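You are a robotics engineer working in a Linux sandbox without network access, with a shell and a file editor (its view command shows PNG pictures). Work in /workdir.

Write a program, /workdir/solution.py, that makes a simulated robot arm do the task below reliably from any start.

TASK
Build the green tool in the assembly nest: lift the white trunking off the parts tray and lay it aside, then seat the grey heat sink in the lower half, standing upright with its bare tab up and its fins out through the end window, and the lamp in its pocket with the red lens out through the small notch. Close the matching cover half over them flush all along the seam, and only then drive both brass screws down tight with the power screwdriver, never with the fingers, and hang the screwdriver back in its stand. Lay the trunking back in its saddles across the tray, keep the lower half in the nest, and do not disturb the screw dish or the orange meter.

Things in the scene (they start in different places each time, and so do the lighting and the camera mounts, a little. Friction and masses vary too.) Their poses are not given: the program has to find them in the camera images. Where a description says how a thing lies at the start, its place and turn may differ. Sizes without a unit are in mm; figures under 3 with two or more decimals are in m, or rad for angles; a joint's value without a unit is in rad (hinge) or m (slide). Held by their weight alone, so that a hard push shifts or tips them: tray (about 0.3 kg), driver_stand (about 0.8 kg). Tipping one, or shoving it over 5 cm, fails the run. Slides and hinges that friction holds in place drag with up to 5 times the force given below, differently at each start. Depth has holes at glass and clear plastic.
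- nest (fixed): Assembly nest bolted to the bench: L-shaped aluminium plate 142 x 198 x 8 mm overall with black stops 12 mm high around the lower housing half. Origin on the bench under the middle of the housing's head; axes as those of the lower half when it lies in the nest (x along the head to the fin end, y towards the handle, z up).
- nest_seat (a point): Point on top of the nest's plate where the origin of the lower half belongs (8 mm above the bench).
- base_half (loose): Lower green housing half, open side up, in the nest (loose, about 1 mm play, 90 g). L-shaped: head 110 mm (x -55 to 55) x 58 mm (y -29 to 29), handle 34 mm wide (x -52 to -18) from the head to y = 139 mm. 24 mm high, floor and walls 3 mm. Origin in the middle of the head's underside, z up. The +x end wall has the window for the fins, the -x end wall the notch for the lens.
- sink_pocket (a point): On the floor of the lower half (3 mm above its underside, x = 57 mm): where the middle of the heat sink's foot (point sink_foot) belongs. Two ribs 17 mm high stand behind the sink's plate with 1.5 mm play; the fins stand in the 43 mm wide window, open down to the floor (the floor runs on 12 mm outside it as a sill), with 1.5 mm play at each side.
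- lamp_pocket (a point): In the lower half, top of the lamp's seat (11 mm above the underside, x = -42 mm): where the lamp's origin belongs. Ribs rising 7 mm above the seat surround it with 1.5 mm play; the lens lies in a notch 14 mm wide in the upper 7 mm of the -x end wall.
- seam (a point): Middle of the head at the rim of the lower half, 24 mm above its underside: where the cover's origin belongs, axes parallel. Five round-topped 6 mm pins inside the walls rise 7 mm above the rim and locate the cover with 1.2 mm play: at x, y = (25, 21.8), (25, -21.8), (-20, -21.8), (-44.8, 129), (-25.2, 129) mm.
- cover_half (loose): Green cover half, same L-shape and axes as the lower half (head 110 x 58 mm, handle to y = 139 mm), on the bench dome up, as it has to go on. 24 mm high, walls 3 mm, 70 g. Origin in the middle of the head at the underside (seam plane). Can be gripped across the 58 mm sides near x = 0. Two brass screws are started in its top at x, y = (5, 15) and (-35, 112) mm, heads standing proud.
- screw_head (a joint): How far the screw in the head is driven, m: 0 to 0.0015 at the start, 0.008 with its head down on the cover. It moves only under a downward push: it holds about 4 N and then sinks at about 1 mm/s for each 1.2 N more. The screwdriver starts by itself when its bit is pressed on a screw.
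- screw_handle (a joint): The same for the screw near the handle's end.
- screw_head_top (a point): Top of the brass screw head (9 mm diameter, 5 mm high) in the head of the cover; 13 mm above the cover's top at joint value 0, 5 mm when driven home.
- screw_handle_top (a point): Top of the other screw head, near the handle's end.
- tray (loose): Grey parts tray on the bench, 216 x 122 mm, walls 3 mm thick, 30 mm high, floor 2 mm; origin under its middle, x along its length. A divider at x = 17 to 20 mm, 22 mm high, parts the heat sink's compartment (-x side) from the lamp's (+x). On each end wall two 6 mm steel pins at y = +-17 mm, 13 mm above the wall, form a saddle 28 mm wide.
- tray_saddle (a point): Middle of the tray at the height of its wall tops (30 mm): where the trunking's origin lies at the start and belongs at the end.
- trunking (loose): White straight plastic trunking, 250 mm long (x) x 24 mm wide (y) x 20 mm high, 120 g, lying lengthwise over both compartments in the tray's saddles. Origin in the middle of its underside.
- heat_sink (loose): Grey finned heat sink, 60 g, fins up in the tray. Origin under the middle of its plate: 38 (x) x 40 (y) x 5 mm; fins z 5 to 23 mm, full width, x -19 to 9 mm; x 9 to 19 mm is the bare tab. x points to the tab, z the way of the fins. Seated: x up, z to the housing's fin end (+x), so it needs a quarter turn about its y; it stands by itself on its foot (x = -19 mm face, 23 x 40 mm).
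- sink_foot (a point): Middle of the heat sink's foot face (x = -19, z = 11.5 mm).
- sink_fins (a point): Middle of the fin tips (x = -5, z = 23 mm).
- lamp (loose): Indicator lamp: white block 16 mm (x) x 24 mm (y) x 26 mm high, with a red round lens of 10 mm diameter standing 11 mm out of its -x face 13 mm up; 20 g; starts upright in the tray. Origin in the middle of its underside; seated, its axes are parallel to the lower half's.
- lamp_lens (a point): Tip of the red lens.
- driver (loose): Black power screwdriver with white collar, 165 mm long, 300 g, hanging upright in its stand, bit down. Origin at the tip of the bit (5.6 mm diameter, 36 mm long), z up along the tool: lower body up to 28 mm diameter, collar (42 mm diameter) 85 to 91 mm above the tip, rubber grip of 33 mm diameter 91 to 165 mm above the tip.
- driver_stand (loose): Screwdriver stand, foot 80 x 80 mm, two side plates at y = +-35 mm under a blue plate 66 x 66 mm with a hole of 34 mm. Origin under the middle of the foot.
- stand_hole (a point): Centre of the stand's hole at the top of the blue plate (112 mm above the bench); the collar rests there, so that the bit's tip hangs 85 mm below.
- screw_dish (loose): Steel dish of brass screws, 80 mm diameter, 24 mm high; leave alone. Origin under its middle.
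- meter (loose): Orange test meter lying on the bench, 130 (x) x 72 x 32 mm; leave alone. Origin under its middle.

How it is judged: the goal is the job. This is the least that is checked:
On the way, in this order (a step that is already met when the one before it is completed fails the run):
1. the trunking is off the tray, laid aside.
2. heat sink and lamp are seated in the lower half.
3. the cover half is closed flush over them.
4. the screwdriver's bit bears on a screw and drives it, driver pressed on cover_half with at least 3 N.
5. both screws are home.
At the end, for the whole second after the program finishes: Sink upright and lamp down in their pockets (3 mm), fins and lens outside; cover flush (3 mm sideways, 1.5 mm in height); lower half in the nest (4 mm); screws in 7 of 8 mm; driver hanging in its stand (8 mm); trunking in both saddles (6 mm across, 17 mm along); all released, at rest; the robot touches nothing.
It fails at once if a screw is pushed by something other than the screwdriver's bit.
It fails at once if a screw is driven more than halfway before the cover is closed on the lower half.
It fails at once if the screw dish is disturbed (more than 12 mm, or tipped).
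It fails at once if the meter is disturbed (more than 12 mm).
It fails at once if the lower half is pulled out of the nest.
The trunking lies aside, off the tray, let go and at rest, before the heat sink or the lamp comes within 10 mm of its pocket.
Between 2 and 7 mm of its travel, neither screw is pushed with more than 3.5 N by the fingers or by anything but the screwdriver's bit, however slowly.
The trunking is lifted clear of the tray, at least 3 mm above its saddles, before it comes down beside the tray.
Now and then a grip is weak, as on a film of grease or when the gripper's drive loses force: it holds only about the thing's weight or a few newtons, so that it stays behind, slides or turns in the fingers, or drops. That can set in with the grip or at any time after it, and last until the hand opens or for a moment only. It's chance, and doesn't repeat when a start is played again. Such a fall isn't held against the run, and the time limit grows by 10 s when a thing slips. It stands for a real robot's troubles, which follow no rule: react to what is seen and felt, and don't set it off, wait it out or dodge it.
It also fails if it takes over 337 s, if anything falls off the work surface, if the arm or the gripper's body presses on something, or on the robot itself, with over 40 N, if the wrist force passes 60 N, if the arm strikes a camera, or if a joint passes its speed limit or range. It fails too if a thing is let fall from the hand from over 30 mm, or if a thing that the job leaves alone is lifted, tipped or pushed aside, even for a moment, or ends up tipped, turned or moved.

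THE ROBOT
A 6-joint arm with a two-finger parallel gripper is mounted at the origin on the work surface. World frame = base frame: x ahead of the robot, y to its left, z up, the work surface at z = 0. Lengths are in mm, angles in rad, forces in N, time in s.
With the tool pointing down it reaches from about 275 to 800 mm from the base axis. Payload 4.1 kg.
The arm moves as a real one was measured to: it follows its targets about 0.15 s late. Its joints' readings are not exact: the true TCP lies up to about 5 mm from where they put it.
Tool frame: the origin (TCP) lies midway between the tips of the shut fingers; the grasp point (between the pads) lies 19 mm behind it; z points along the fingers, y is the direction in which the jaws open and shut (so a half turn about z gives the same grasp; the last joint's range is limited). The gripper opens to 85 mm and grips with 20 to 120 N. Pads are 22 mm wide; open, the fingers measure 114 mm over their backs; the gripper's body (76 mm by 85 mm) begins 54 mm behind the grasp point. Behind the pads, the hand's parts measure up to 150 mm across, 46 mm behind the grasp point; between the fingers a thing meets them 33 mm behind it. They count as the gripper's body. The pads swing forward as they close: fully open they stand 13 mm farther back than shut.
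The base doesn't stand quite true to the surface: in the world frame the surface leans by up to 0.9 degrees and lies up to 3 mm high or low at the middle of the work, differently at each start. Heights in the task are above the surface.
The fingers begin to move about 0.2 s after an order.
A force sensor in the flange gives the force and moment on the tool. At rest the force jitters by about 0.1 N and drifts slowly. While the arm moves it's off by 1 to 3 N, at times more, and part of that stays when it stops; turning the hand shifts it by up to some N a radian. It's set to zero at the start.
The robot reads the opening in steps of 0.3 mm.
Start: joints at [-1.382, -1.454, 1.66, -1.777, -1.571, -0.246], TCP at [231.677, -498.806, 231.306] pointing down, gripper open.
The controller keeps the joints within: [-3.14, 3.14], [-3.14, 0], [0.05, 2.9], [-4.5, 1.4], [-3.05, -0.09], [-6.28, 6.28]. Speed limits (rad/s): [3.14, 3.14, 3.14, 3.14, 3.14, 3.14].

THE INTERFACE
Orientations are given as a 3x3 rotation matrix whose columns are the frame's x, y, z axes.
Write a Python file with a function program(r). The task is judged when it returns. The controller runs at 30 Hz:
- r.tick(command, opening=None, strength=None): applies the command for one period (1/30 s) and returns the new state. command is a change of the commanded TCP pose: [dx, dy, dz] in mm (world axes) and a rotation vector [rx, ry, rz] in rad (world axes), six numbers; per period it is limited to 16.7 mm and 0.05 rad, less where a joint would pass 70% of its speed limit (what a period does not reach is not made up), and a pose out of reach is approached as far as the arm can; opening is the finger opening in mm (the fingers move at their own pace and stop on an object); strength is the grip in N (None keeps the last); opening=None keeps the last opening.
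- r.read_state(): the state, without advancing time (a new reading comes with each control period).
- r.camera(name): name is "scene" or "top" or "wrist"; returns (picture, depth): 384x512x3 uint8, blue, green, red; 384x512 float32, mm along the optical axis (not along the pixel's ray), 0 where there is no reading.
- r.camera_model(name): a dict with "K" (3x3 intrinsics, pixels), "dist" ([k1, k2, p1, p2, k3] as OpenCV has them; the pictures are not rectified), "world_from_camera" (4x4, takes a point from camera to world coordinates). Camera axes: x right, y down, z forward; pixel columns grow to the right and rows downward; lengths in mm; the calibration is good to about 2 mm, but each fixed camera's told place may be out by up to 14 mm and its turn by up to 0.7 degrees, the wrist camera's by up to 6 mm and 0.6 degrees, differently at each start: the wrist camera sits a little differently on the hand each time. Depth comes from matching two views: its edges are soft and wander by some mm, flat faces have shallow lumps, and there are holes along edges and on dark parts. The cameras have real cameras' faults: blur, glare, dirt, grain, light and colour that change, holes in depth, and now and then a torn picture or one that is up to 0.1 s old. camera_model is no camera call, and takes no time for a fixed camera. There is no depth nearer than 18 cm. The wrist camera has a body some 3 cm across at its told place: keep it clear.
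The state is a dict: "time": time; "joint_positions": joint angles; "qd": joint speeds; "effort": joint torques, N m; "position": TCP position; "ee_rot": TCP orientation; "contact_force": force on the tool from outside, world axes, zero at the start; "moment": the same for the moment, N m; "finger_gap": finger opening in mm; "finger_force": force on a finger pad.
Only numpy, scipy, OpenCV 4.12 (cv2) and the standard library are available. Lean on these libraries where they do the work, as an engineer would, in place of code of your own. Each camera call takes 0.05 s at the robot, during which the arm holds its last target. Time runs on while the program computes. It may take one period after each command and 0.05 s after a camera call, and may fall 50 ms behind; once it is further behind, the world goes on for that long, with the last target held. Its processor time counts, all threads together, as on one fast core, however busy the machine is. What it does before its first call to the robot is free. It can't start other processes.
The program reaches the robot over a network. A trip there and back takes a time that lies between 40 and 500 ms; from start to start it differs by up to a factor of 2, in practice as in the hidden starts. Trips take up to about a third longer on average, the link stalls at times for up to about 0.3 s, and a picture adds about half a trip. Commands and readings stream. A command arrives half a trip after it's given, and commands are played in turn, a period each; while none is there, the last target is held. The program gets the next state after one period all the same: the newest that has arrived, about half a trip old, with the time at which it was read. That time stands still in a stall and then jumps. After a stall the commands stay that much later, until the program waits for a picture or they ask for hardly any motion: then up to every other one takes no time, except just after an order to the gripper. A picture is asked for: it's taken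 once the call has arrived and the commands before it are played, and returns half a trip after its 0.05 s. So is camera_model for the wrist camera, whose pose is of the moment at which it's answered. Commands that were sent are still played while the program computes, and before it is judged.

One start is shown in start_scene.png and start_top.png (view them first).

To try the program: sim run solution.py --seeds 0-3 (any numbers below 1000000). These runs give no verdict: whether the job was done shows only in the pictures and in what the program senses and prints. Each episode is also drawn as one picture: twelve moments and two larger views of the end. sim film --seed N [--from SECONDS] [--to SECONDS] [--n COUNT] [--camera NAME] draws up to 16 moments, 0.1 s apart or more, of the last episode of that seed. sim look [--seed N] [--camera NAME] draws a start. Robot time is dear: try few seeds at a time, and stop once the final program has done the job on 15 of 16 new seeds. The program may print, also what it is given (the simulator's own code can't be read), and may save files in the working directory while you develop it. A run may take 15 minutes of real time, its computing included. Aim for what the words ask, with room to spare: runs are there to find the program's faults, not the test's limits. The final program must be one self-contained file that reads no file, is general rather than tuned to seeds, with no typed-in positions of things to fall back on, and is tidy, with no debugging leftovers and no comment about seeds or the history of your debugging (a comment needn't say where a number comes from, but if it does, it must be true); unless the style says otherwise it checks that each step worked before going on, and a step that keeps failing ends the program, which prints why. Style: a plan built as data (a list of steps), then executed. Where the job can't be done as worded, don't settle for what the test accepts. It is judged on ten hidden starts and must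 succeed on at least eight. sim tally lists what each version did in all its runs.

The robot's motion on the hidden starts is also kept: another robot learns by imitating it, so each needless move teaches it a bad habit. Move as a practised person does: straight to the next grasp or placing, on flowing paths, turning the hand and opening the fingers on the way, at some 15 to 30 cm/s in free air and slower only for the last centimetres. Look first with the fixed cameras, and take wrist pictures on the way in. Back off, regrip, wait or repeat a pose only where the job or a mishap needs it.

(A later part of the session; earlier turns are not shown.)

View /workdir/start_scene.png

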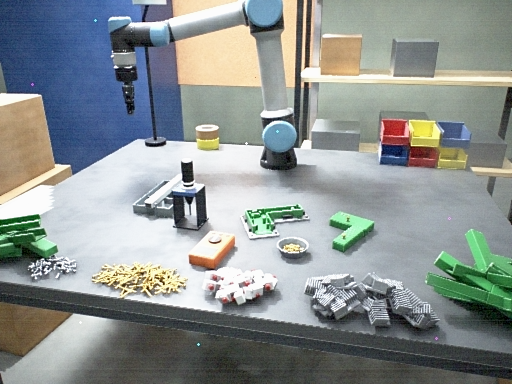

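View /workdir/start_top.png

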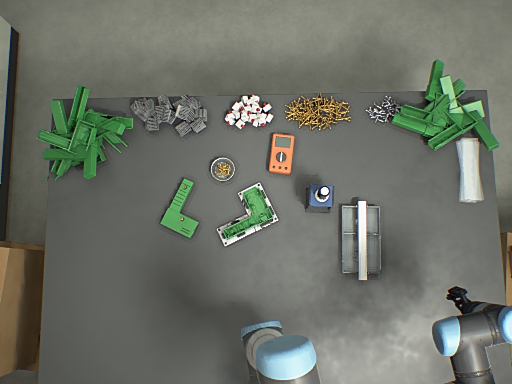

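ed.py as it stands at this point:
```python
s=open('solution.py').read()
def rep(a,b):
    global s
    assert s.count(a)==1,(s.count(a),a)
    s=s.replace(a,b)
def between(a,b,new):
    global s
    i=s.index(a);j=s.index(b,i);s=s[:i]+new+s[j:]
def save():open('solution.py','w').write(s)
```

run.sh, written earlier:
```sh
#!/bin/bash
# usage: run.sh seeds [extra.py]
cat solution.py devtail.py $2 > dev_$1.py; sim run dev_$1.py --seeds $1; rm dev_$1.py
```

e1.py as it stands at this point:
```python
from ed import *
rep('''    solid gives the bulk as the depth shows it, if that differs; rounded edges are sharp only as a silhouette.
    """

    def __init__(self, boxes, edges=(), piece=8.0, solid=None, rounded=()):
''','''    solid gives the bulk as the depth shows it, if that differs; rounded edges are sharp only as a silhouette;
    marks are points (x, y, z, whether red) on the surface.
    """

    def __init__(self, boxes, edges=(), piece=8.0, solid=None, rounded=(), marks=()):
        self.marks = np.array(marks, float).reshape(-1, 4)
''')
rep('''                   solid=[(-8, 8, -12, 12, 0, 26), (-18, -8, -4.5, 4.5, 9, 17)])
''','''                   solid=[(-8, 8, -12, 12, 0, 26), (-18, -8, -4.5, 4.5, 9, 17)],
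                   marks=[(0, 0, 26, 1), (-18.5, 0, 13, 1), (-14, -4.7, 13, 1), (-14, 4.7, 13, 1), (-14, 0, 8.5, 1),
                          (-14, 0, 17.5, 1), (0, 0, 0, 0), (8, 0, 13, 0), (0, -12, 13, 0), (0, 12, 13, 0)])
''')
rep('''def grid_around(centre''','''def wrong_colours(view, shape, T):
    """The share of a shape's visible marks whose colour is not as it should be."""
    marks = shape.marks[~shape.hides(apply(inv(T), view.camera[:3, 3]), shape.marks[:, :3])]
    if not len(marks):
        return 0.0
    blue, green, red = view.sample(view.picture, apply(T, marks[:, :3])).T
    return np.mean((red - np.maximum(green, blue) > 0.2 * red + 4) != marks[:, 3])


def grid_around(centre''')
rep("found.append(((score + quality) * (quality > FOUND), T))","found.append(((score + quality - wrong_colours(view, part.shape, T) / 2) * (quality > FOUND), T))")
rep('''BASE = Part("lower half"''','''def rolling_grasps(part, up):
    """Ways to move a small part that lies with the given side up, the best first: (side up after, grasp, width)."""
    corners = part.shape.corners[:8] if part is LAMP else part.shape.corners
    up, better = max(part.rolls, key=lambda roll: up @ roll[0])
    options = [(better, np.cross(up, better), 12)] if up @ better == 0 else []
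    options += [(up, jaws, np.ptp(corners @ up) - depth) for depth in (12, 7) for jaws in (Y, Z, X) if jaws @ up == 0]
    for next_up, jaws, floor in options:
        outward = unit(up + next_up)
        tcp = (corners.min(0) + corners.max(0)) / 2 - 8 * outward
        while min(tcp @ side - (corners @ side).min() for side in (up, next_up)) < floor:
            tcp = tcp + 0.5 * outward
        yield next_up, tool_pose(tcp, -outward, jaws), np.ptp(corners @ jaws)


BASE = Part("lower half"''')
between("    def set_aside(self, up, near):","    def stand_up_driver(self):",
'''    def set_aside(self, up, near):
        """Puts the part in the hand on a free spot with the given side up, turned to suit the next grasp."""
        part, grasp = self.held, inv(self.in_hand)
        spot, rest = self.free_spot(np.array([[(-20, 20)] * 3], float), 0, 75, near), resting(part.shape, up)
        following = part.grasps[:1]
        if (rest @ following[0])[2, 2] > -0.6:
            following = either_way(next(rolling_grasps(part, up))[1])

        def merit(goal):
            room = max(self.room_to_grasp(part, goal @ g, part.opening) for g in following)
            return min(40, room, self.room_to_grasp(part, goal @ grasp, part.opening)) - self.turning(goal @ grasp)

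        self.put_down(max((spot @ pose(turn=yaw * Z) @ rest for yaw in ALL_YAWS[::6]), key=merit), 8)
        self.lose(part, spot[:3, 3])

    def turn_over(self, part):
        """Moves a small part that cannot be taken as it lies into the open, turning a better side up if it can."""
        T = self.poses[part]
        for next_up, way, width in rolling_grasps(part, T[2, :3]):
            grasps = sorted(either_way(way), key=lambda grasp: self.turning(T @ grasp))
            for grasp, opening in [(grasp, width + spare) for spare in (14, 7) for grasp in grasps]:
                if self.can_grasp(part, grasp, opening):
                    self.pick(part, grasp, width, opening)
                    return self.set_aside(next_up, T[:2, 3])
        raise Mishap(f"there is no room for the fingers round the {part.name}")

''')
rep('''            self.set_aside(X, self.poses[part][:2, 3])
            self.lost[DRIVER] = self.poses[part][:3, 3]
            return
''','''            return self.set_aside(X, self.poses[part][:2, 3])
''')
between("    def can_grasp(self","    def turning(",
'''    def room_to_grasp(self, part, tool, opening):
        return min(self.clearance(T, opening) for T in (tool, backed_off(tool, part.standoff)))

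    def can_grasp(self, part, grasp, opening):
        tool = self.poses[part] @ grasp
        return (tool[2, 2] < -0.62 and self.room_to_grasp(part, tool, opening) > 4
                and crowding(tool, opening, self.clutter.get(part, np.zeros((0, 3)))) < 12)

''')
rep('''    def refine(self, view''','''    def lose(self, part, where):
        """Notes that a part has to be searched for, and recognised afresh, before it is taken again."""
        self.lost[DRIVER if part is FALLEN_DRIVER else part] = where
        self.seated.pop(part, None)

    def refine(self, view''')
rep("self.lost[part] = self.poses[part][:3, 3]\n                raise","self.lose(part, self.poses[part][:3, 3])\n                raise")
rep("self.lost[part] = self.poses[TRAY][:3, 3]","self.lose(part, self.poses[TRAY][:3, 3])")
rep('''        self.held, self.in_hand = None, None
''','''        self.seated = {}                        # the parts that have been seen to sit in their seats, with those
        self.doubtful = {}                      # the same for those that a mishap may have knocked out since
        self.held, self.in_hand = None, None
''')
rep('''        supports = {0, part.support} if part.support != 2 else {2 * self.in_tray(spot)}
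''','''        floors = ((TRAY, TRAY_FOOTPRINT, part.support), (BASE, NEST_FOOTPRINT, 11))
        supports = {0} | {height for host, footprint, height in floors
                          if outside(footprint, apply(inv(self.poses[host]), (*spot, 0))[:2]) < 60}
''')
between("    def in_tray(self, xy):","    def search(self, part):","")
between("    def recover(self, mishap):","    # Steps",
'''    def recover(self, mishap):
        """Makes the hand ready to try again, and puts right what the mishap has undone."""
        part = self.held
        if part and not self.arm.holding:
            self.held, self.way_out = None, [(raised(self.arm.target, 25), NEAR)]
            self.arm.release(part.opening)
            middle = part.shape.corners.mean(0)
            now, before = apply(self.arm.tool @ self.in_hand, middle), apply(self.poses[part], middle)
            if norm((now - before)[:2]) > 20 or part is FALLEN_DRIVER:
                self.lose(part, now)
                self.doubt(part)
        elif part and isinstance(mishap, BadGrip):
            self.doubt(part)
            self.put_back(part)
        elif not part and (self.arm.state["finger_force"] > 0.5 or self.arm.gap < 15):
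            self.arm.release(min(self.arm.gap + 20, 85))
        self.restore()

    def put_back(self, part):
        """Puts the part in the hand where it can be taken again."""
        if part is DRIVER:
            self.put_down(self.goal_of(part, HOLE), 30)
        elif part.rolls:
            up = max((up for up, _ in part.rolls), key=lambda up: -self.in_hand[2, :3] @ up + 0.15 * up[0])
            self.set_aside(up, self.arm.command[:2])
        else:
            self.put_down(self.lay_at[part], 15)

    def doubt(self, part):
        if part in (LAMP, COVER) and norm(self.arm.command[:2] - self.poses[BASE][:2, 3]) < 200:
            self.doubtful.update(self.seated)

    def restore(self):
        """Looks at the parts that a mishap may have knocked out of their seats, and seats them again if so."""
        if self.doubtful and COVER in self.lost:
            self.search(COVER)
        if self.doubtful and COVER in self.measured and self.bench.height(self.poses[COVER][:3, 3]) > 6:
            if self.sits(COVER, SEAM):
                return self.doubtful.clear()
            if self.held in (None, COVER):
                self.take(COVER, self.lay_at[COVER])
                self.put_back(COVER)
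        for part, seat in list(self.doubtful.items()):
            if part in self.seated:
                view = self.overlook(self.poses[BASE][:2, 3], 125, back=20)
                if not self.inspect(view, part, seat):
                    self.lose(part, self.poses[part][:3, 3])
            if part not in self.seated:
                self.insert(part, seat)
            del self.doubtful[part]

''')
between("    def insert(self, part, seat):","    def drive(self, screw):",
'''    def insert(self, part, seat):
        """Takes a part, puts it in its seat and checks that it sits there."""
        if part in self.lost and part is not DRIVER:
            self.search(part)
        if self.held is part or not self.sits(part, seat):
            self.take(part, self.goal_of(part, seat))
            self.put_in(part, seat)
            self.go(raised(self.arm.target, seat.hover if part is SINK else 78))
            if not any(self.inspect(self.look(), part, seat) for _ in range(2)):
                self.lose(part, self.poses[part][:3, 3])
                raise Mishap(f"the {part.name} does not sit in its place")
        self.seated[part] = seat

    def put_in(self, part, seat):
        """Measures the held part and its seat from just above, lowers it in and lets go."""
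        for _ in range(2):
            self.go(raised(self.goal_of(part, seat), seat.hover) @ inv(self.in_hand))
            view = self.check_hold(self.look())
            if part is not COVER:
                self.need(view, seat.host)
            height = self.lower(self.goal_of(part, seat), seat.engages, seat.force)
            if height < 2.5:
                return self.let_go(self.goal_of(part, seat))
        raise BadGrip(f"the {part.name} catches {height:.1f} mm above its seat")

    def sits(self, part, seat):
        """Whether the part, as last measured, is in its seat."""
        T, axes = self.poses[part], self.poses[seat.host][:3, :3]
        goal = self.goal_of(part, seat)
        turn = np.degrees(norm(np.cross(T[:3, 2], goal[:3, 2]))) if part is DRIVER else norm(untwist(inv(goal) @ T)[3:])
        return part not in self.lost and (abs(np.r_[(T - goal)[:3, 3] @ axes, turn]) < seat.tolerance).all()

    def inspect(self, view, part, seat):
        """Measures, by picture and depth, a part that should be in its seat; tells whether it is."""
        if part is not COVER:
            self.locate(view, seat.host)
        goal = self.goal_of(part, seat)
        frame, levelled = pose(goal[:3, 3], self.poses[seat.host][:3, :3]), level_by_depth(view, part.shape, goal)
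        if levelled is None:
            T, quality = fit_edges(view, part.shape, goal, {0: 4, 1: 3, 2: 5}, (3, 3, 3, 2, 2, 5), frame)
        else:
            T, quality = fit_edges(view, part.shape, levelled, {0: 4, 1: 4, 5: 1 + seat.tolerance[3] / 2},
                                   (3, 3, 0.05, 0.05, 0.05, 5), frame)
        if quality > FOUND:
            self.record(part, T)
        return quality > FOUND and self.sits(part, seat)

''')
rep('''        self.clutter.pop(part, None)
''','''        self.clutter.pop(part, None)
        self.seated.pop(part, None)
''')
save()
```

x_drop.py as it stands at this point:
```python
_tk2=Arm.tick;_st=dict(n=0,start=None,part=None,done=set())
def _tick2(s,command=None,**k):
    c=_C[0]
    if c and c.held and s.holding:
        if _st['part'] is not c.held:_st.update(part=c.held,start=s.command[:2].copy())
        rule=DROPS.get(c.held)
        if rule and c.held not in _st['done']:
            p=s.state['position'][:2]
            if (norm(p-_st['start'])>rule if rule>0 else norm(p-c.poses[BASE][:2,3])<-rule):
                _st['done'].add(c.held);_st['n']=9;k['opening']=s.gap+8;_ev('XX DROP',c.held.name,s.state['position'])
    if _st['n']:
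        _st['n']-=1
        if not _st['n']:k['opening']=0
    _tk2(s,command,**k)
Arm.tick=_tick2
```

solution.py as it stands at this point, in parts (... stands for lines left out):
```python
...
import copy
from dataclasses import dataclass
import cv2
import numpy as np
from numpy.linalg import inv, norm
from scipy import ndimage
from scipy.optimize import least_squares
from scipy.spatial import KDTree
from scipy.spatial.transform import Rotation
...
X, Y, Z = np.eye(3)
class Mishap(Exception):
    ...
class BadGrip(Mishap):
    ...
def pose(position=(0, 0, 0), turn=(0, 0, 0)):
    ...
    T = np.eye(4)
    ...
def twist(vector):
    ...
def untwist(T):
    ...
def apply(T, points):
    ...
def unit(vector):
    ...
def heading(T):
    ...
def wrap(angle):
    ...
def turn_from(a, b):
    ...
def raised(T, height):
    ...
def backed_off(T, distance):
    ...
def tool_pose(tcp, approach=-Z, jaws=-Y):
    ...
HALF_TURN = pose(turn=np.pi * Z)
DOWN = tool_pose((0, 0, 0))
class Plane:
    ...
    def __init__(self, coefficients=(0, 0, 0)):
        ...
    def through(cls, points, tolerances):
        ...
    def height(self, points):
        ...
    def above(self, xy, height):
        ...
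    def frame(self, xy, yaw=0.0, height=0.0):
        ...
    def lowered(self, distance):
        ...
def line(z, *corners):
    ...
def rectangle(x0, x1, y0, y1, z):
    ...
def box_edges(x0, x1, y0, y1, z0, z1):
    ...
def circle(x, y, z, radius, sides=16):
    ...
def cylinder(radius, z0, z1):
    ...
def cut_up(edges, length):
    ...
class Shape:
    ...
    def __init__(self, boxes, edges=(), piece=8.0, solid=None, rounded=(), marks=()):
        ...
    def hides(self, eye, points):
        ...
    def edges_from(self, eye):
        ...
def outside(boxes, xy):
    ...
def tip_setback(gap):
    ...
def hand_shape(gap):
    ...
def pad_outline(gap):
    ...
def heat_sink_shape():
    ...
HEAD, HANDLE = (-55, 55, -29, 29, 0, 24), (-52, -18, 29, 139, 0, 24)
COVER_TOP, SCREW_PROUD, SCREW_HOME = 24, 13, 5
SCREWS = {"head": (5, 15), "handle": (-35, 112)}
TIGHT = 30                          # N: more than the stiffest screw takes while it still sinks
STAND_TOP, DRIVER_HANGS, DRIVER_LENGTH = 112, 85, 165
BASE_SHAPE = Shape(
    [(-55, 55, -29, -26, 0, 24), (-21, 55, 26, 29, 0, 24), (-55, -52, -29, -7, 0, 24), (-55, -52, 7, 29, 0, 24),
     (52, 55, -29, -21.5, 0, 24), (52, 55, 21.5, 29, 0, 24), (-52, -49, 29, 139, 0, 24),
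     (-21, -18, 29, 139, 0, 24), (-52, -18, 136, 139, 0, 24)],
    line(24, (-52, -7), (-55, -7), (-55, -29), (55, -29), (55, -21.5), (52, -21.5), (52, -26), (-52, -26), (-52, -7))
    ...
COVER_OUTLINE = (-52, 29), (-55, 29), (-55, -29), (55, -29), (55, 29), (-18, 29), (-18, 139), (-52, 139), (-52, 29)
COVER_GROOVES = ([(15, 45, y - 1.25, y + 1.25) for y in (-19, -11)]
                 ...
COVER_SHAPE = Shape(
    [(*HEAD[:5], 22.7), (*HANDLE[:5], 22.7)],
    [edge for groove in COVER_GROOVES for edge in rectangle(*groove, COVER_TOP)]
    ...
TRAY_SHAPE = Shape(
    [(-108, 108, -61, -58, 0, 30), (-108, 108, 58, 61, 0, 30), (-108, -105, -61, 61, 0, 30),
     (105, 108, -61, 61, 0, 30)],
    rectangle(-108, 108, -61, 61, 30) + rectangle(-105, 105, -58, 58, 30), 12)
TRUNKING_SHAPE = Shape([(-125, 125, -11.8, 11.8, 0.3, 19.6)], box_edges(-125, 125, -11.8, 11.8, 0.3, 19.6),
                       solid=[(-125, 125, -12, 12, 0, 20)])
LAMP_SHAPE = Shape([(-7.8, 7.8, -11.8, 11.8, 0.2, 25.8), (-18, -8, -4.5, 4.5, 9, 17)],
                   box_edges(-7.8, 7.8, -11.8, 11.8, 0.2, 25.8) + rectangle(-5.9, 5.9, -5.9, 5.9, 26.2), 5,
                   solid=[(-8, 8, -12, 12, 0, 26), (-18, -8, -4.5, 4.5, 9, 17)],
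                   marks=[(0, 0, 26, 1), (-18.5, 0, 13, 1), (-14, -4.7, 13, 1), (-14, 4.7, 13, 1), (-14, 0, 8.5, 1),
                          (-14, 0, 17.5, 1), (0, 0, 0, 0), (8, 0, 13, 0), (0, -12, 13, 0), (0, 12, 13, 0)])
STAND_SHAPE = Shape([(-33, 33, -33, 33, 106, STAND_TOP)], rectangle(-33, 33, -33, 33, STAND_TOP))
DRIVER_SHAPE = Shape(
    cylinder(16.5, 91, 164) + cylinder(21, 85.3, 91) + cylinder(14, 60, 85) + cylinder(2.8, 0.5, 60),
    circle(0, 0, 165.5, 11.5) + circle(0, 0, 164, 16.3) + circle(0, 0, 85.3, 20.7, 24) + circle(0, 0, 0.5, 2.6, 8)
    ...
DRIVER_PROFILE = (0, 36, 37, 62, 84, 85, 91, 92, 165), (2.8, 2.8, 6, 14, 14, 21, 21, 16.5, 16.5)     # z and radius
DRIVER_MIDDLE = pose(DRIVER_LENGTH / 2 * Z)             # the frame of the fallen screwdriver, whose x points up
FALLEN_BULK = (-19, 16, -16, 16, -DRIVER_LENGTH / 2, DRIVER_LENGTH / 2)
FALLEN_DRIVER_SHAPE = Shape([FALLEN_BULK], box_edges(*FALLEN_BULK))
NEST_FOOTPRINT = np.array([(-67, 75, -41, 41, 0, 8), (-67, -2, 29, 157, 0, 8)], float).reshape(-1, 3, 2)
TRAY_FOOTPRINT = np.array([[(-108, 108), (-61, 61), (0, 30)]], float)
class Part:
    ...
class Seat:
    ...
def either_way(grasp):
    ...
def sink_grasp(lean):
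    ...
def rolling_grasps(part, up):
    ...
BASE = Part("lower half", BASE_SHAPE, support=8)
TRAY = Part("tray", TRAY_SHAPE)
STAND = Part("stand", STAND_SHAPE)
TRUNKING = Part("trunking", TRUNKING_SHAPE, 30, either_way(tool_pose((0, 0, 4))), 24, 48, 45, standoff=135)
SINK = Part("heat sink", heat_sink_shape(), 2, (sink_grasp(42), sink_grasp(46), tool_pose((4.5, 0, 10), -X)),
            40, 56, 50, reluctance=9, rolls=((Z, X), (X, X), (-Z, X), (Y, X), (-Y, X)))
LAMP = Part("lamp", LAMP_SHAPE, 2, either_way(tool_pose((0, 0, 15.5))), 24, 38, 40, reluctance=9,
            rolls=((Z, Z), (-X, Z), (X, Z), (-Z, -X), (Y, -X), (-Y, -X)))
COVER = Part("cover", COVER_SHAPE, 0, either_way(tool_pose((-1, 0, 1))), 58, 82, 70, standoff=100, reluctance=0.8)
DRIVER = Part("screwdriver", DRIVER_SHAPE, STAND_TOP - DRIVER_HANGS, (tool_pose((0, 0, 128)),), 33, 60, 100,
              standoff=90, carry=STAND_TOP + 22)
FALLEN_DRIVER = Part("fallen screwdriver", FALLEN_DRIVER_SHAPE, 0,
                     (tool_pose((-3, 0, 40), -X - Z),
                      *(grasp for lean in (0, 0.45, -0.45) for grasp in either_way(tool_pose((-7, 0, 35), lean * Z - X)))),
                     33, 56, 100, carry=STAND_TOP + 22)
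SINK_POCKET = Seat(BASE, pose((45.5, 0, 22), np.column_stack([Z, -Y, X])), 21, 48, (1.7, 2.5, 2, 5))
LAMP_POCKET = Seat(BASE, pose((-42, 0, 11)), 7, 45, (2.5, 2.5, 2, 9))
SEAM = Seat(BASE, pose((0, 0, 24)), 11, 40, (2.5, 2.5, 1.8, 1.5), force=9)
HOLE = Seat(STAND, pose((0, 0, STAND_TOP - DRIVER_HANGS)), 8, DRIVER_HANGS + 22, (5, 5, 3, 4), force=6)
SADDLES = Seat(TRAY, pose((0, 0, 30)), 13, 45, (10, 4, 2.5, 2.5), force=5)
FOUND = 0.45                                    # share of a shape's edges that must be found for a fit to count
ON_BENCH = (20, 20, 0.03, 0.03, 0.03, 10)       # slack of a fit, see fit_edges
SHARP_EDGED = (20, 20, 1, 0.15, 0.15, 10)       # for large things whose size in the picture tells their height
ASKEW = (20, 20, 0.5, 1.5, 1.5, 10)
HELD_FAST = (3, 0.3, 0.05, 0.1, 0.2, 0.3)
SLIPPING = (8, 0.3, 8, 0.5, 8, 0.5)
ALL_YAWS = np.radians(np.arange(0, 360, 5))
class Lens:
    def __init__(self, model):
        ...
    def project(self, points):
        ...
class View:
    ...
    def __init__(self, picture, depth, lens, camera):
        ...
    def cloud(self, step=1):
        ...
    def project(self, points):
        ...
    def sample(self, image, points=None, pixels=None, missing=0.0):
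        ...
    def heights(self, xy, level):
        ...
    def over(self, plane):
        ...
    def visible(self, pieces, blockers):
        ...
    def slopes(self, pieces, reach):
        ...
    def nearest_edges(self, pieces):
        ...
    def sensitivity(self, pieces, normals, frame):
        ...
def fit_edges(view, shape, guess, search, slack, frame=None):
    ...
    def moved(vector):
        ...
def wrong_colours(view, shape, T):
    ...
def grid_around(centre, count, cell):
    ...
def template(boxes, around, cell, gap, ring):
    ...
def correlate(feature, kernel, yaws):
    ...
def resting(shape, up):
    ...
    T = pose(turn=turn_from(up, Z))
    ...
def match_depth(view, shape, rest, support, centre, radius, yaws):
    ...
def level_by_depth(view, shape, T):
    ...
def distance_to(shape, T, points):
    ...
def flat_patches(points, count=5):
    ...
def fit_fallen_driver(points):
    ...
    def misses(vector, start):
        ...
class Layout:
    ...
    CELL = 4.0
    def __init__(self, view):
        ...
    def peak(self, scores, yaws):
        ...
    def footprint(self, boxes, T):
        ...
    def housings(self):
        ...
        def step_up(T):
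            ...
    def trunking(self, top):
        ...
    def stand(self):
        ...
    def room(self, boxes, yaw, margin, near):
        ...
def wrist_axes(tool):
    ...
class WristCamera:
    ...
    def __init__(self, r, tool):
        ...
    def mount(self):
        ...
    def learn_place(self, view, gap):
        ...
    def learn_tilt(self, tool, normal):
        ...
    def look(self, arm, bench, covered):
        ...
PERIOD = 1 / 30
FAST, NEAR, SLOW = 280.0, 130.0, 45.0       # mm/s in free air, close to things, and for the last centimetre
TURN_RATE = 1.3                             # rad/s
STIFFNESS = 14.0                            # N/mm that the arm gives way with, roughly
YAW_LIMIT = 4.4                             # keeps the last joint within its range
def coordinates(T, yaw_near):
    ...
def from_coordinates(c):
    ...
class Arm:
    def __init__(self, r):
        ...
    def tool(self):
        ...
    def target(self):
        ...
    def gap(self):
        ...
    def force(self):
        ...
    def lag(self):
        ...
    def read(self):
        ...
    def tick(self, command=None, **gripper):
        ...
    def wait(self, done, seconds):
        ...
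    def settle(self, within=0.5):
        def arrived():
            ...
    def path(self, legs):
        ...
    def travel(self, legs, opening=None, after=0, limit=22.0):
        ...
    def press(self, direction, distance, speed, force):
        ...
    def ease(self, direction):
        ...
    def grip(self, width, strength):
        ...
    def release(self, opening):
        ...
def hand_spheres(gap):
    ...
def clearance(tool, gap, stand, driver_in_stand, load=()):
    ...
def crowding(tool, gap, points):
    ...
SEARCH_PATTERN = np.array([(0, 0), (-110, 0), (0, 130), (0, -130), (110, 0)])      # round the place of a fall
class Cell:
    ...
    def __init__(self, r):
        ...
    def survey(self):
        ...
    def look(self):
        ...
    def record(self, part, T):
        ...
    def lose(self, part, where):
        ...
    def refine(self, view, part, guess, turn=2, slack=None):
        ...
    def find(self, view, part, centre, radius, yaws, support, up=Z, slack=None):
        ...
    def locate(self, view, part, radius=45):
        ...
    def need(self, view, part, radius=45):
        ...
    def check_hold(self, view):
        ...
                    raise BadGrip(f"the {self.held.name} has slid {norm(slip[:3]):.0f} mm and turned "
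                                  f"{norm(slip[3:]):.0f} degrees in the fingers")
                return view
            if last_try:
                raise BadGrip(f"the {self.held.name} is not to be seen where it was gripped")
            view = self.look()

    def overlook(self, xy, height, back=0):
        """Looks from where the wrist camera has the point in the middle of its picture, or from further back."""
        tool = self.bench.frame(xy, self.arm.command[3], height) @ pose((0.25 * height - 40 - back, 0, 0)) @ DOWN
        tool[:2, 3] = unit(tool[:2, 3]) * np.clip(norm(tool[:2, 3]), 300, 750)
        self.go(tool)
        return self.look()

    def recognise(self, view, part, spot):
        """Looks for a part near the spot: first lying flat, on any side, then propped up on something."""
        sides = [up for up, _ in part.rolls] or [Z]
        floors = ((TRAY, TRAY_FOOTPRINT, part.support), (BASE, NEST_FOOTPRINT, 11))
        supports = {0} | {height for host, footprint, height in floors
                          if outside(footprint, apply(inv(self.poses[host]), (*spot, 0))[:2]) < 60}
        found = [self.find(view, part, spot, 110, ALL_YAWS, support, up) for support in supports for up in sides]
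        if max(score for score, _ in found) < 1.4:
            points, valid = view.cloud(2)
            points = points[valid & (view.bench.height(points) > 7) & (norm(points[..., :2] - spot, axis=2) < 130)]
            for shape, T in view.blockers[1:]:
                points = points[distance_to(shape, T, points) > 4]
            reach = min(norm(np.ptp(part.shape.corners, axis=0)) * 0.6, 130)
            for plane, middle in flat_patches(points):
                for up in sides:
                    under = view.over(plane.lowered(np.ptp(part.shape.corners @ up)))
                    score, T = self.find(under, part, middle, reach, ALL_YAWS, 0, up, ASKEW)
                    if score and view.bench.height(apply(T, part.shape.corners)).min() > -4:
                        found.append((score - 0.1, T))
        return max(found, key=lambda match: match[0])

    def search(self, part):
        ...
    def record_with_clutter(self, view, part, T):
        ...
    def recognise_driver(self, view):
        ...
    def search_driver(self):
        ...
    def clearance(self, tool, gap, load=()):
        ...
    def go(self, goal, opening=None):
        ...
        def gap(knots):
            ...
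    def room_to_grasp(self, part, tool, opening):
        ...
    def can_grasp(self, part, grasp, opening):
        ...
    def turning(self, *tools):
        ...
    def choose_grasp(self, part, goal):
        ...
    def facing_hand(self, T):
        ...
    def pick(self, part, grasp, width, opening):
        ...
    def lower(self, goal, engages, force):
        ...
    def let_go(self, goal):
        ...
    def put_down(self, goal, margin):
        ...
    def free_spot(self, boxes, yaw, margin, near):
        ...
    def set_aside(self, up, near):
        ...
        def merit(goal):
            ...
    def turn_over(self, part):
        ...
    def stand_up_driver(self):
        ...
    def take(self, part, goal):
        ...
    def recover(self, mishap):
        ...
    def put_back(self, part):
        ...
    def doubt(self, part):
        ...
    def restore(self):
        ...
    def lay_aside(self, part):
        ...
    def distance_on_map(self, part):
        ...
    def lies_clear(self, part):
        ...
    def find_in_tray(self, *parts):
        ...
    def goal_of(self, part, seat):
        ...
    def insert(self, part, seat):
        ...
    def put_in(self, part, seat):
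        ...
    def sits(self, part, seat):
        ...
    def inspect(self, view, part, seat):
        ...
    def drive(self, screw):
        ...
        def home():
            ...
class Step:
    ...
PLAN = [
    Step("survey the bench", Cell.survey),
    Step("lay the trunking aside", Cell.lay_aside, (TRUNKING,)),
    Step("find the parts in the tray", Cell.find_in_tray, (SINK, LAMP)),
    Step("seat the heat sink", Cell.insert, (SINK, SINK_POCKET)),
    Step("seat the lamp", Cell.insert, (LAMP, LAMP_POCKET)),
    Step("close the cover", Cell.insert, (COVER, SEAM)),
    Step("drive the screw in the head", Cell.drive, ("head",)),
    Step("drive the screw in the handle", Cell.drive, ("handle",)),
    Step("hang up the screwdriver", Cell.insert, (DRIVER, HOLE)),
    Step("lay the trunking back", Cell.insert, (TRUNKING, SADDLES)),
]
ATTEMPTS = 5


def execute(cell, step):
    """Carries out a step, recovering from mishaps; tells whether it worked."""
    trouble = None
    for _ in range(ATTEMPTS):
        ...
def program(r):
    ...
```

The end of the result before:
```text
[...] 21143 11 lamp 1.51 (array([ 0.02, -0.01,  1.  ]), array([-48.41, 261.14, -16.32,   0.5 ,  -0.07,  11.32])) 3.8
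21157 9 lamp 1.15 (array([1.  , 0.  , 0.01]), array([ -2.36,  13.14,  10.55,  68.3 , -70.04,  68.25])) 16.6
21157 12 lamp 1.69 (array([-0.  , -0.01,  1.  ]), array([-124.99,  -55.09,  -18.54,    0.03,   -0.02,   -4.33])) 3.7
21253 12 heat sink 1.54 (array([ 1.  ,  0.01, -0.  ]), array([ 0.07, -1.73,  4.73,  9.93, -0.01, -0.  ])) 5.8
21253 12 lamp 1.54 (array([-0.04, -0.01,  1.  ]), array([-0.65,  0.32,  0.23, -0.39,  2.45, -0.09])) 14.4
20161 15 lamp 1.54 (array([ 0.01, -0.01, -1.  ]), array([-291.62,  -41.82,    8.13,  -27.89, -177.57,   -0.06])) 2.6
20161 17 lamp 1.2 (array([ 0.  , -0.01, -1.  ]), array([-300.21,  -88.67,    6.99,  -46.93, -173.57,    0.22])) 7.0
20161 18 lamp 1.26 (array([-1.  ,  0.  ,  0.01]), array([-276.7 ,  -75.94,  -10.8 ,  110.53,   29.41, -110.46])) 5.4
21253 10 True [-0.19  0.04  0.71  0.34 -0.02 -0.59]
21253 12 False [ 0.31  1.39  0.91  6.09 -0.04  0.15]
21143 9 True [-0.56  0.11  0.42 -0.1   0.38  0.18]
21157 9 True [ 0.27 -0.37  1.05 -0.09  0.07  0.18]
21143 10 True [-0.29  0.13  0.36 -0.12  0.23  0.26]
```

```bash
cd /workdir && cat > e1.py <<'E'
from ed import *
between("        for part, seat in list(self.doubtful.items()):","    # Steps",
'''        for part, seat in list(self.doubtful.items()):
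            self.insert(part, seat)
            del self.doubtful[part]

''')
rep('''            if self.held in (None, COVER):
                self.take(COVER, self.lay_at[COVER])
                self.put_back(COVER)
''','''            self.take(COVER, self.lay_at[COVER])
            self.put_back(COVER)
''')
between("            self.go(raised(self.arm.target, seat.hover if part is SINK else 78))","    def put_in(",
'''            self.go(raised(self.arm.target, seat.hover if part is SINK else 78))
        else:
            top = self.bench.height(apply(self.poses[part], part.shape.corners)).max()
            self.go(self.viewpoint(self.poses[part][:2, 3], top + 80))
        self.confirm(part, seat)

''')
between("    def inspect(self, view, part, seat):","    def drive(self, screw):",
'''    def confirm(self, part, seat):
        """Checks by picture and depth that a part sits in its seat."""
        for _ in range(2):
            view = self.look()
            if part is not COVER:
                self.locate(view, seat.host)
            goal = self.goal_of(part, seat)
            frame, levelled = pose(goal[:3, 3], self.poses[seat.host][:3, :3]), level_by_depth(view, part.shape, goal)
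            if levelled is None:
                T, quality = fit_edges(view, part.shape, goal, {0: 4, 1: 3, 2: 5}, (3, 3, 3, 2, 2, 5), frame)
            else:
                T, quality = fit_edges(view, part.shape, levelled, {0: 4, 1: 4, 5: 1 + seat.tolerance[3] / 2},
                                       (3, 3, 0.05, 0.05, 0.05, 5), frame)
            if quality > FOUND:
                self.record(part, T)
                if self.sits(part, seat):
                    self.seated[part] = seat
                    return
        if quality <= FOUND:
            self.lose(part, goal[:3, 3])
        raise Mishap(f"the {part.name} does not sit in its place")

''')
between("    def overlook(self","    def recognise(self",
'''    def viewpoint(self, xy, height, back=0):
        """Where the wrist camera has the point in the middle of its picture, or further back."""
        tool = self.bench.frame(xy, self.arm.command[3], height) @ pose((0.25 * height - 40 - back, 0, 0)) @ DOWN
        tool[:2, 3] = unit(tool[:2, 3]) * np.clip(norm(tool[:2, 3]), 300, 750)
        return tool

    def overlook(self, xy, height, back=0):
        self.go(self.viewpoint(xy, height, back))
        return self.look()

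''')
rep("ATTEMPTS = 5","ATTEMPTS = 7")
save()
E
python3 e1.py
python3 - <<'E'
s=open('x_drop.py').read()
s=s.replace("p=s.state['position'][:2]","p=s.command[:2]")
open('x_drop2.py','w').write(s)
E
cat x_drop.py > xb.py; echo 'DROPS={LAMP:-70}; del PLAN[6:]' >> xb.py; cat x_drop.py > xe.py; echo 'DROPS={SINK:-110,COVER:-90}; del PLAN[6:]' >> xe.py
(./run.sh 21 xb.py > o1.txt &  ./run.sh 23-24 xe.py > o2.txt & ./run.sh 22 xd.py > o3.txt; wait); cat o1.txt o2.txt o3.txt
```

```text
seed 21: ran (77.27 s, 4.62 s of it while the program computed)
  peaks (forces smoothed over 0.04 s; joint_speed as a share of its limit): {'wrist_N': 17.47, 'joint_speed': 0.5}
  printed:
       1.1 s  done: survey the bench
      12.1 s  done: lay the trunking aside
      12.1 s  done: find the parts in the tray
      25.4 s  done: seat the heat sink
      32.9 s  seat the lamp: the part slipped out of the fingers
      63.0 s  done: seat the lamp
      75.9 s  done: close the cover
    The tool is assembled.
    log 21904_907_227 real 362
seed 21 drawn, picture: /workdir/pics/film_37_21.png
1 run
seed 23: ran (120.37 s, 24.82 s of it while the program computed)
  peaks (forces smoothed over 0.04 s; joint_speed as a share of its limit): {'wrist_N': 15.24, 'joint_speed': 0.53}
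  printed:
       1.0 s  done: survey the bench
      14.4 s  done: lay the trunking aside
      14.4 s  done: find the parts in the tray
      37.9 s  seat the heat sink: the heat sink has slid 12 mm and turned 26 degrees in the fingers
      38.1 s  seat the heat sink: the part slipped out of the fingers
      59.2 s  seat the heat sink: the heat sink catches 8.5 mm above its seat
      70.2 s  seat the heat sink: the heat sink is not where it should be
      86.8 s  seat the heat sink: the heat sink is not where it should be
     101.0 s  seat the heat sink: the heat sink cannot be found
     118.9 s  seat the heat sink: the heat sink is not where it should be
    Stopped: could not seat the heat sink in 7 attempts.
    log 22210_913_594 real 667
seed 24: ran (24.61 s, 1.57 s of it while the program computed)
  peaks (forces smoothed over 0.04 s; joint_speed as a share of its limit): {'wrist_N': 10.27, 'joint_speed': 0.47}
  printed:
       1.1 s  done: survey the bench
      12.0 s  done: lay the trunking aside
      12.0 s  done: find the parts in the tray
      19.5 s  seat the heat sink: the part slipped out of the fingers
      22.4 s  seat the heat sink: there is no room for the fingers round the heat sink
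      22.4 s  seat the heat sink: there is no room for the fingers round the heat sink
      22.4 s  seat the heat sink: there is no room for the fingers round the heat sink
      22.4 s  seat the heat sink: there is no room for the fingers round the heat sink
      22.4 s  seat the heat sink: there is no room for the fingers round the heat sink
      22.4 s  seat the heat sink: there is no room for the fingers round the heat sink
    Stopped: could not seat the heat sink in 7 attempts.
    log 21654_910_424 real 112
seed 23 drawn, picture: /workdir/pics/film_39_23.png
seed 24 drawn, picture: /workdir/pics/film_39_24.png
2 run
seed 22: ran (41.38 s, 1.75 s of it while the program computed)
  peaks (forces smoothed over 0.04 s; joint_speed as a share of its limit): {'wrist_N': 5.68, 'joint_speed': 0.25}
  printed:
       1.0 s  done: survey the bench
       9.4 s  lay the trunking aside: the part slipped out of the fingers
      16.7 s  lay the trunking aside: the fingers closed to 18.9 mm with 44 N
      21.4 s  lay the trunking aside: the fingers closed to 18.9 mm with 44 N
      26.0 s  lay the trunking aside: the fingers closed to 18.9 mm with 44 N
      30.6 s  lay the trunking aside: the fingers closed to 18.9 mm with 44 N
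      35.3 s  lay the trunking aside: the fingers closed to 18.9 mm with 44 N
      40.0 s  lay the trunking aside: the fingers closed to 18.9 mm with 44 N
    Stopped: could not lay the trunking aside in 7 attempts.
    log 21727_906_401 real 185
seed 22 drawn, picture: /workdir/pics/film_36_22.png
1 run
```

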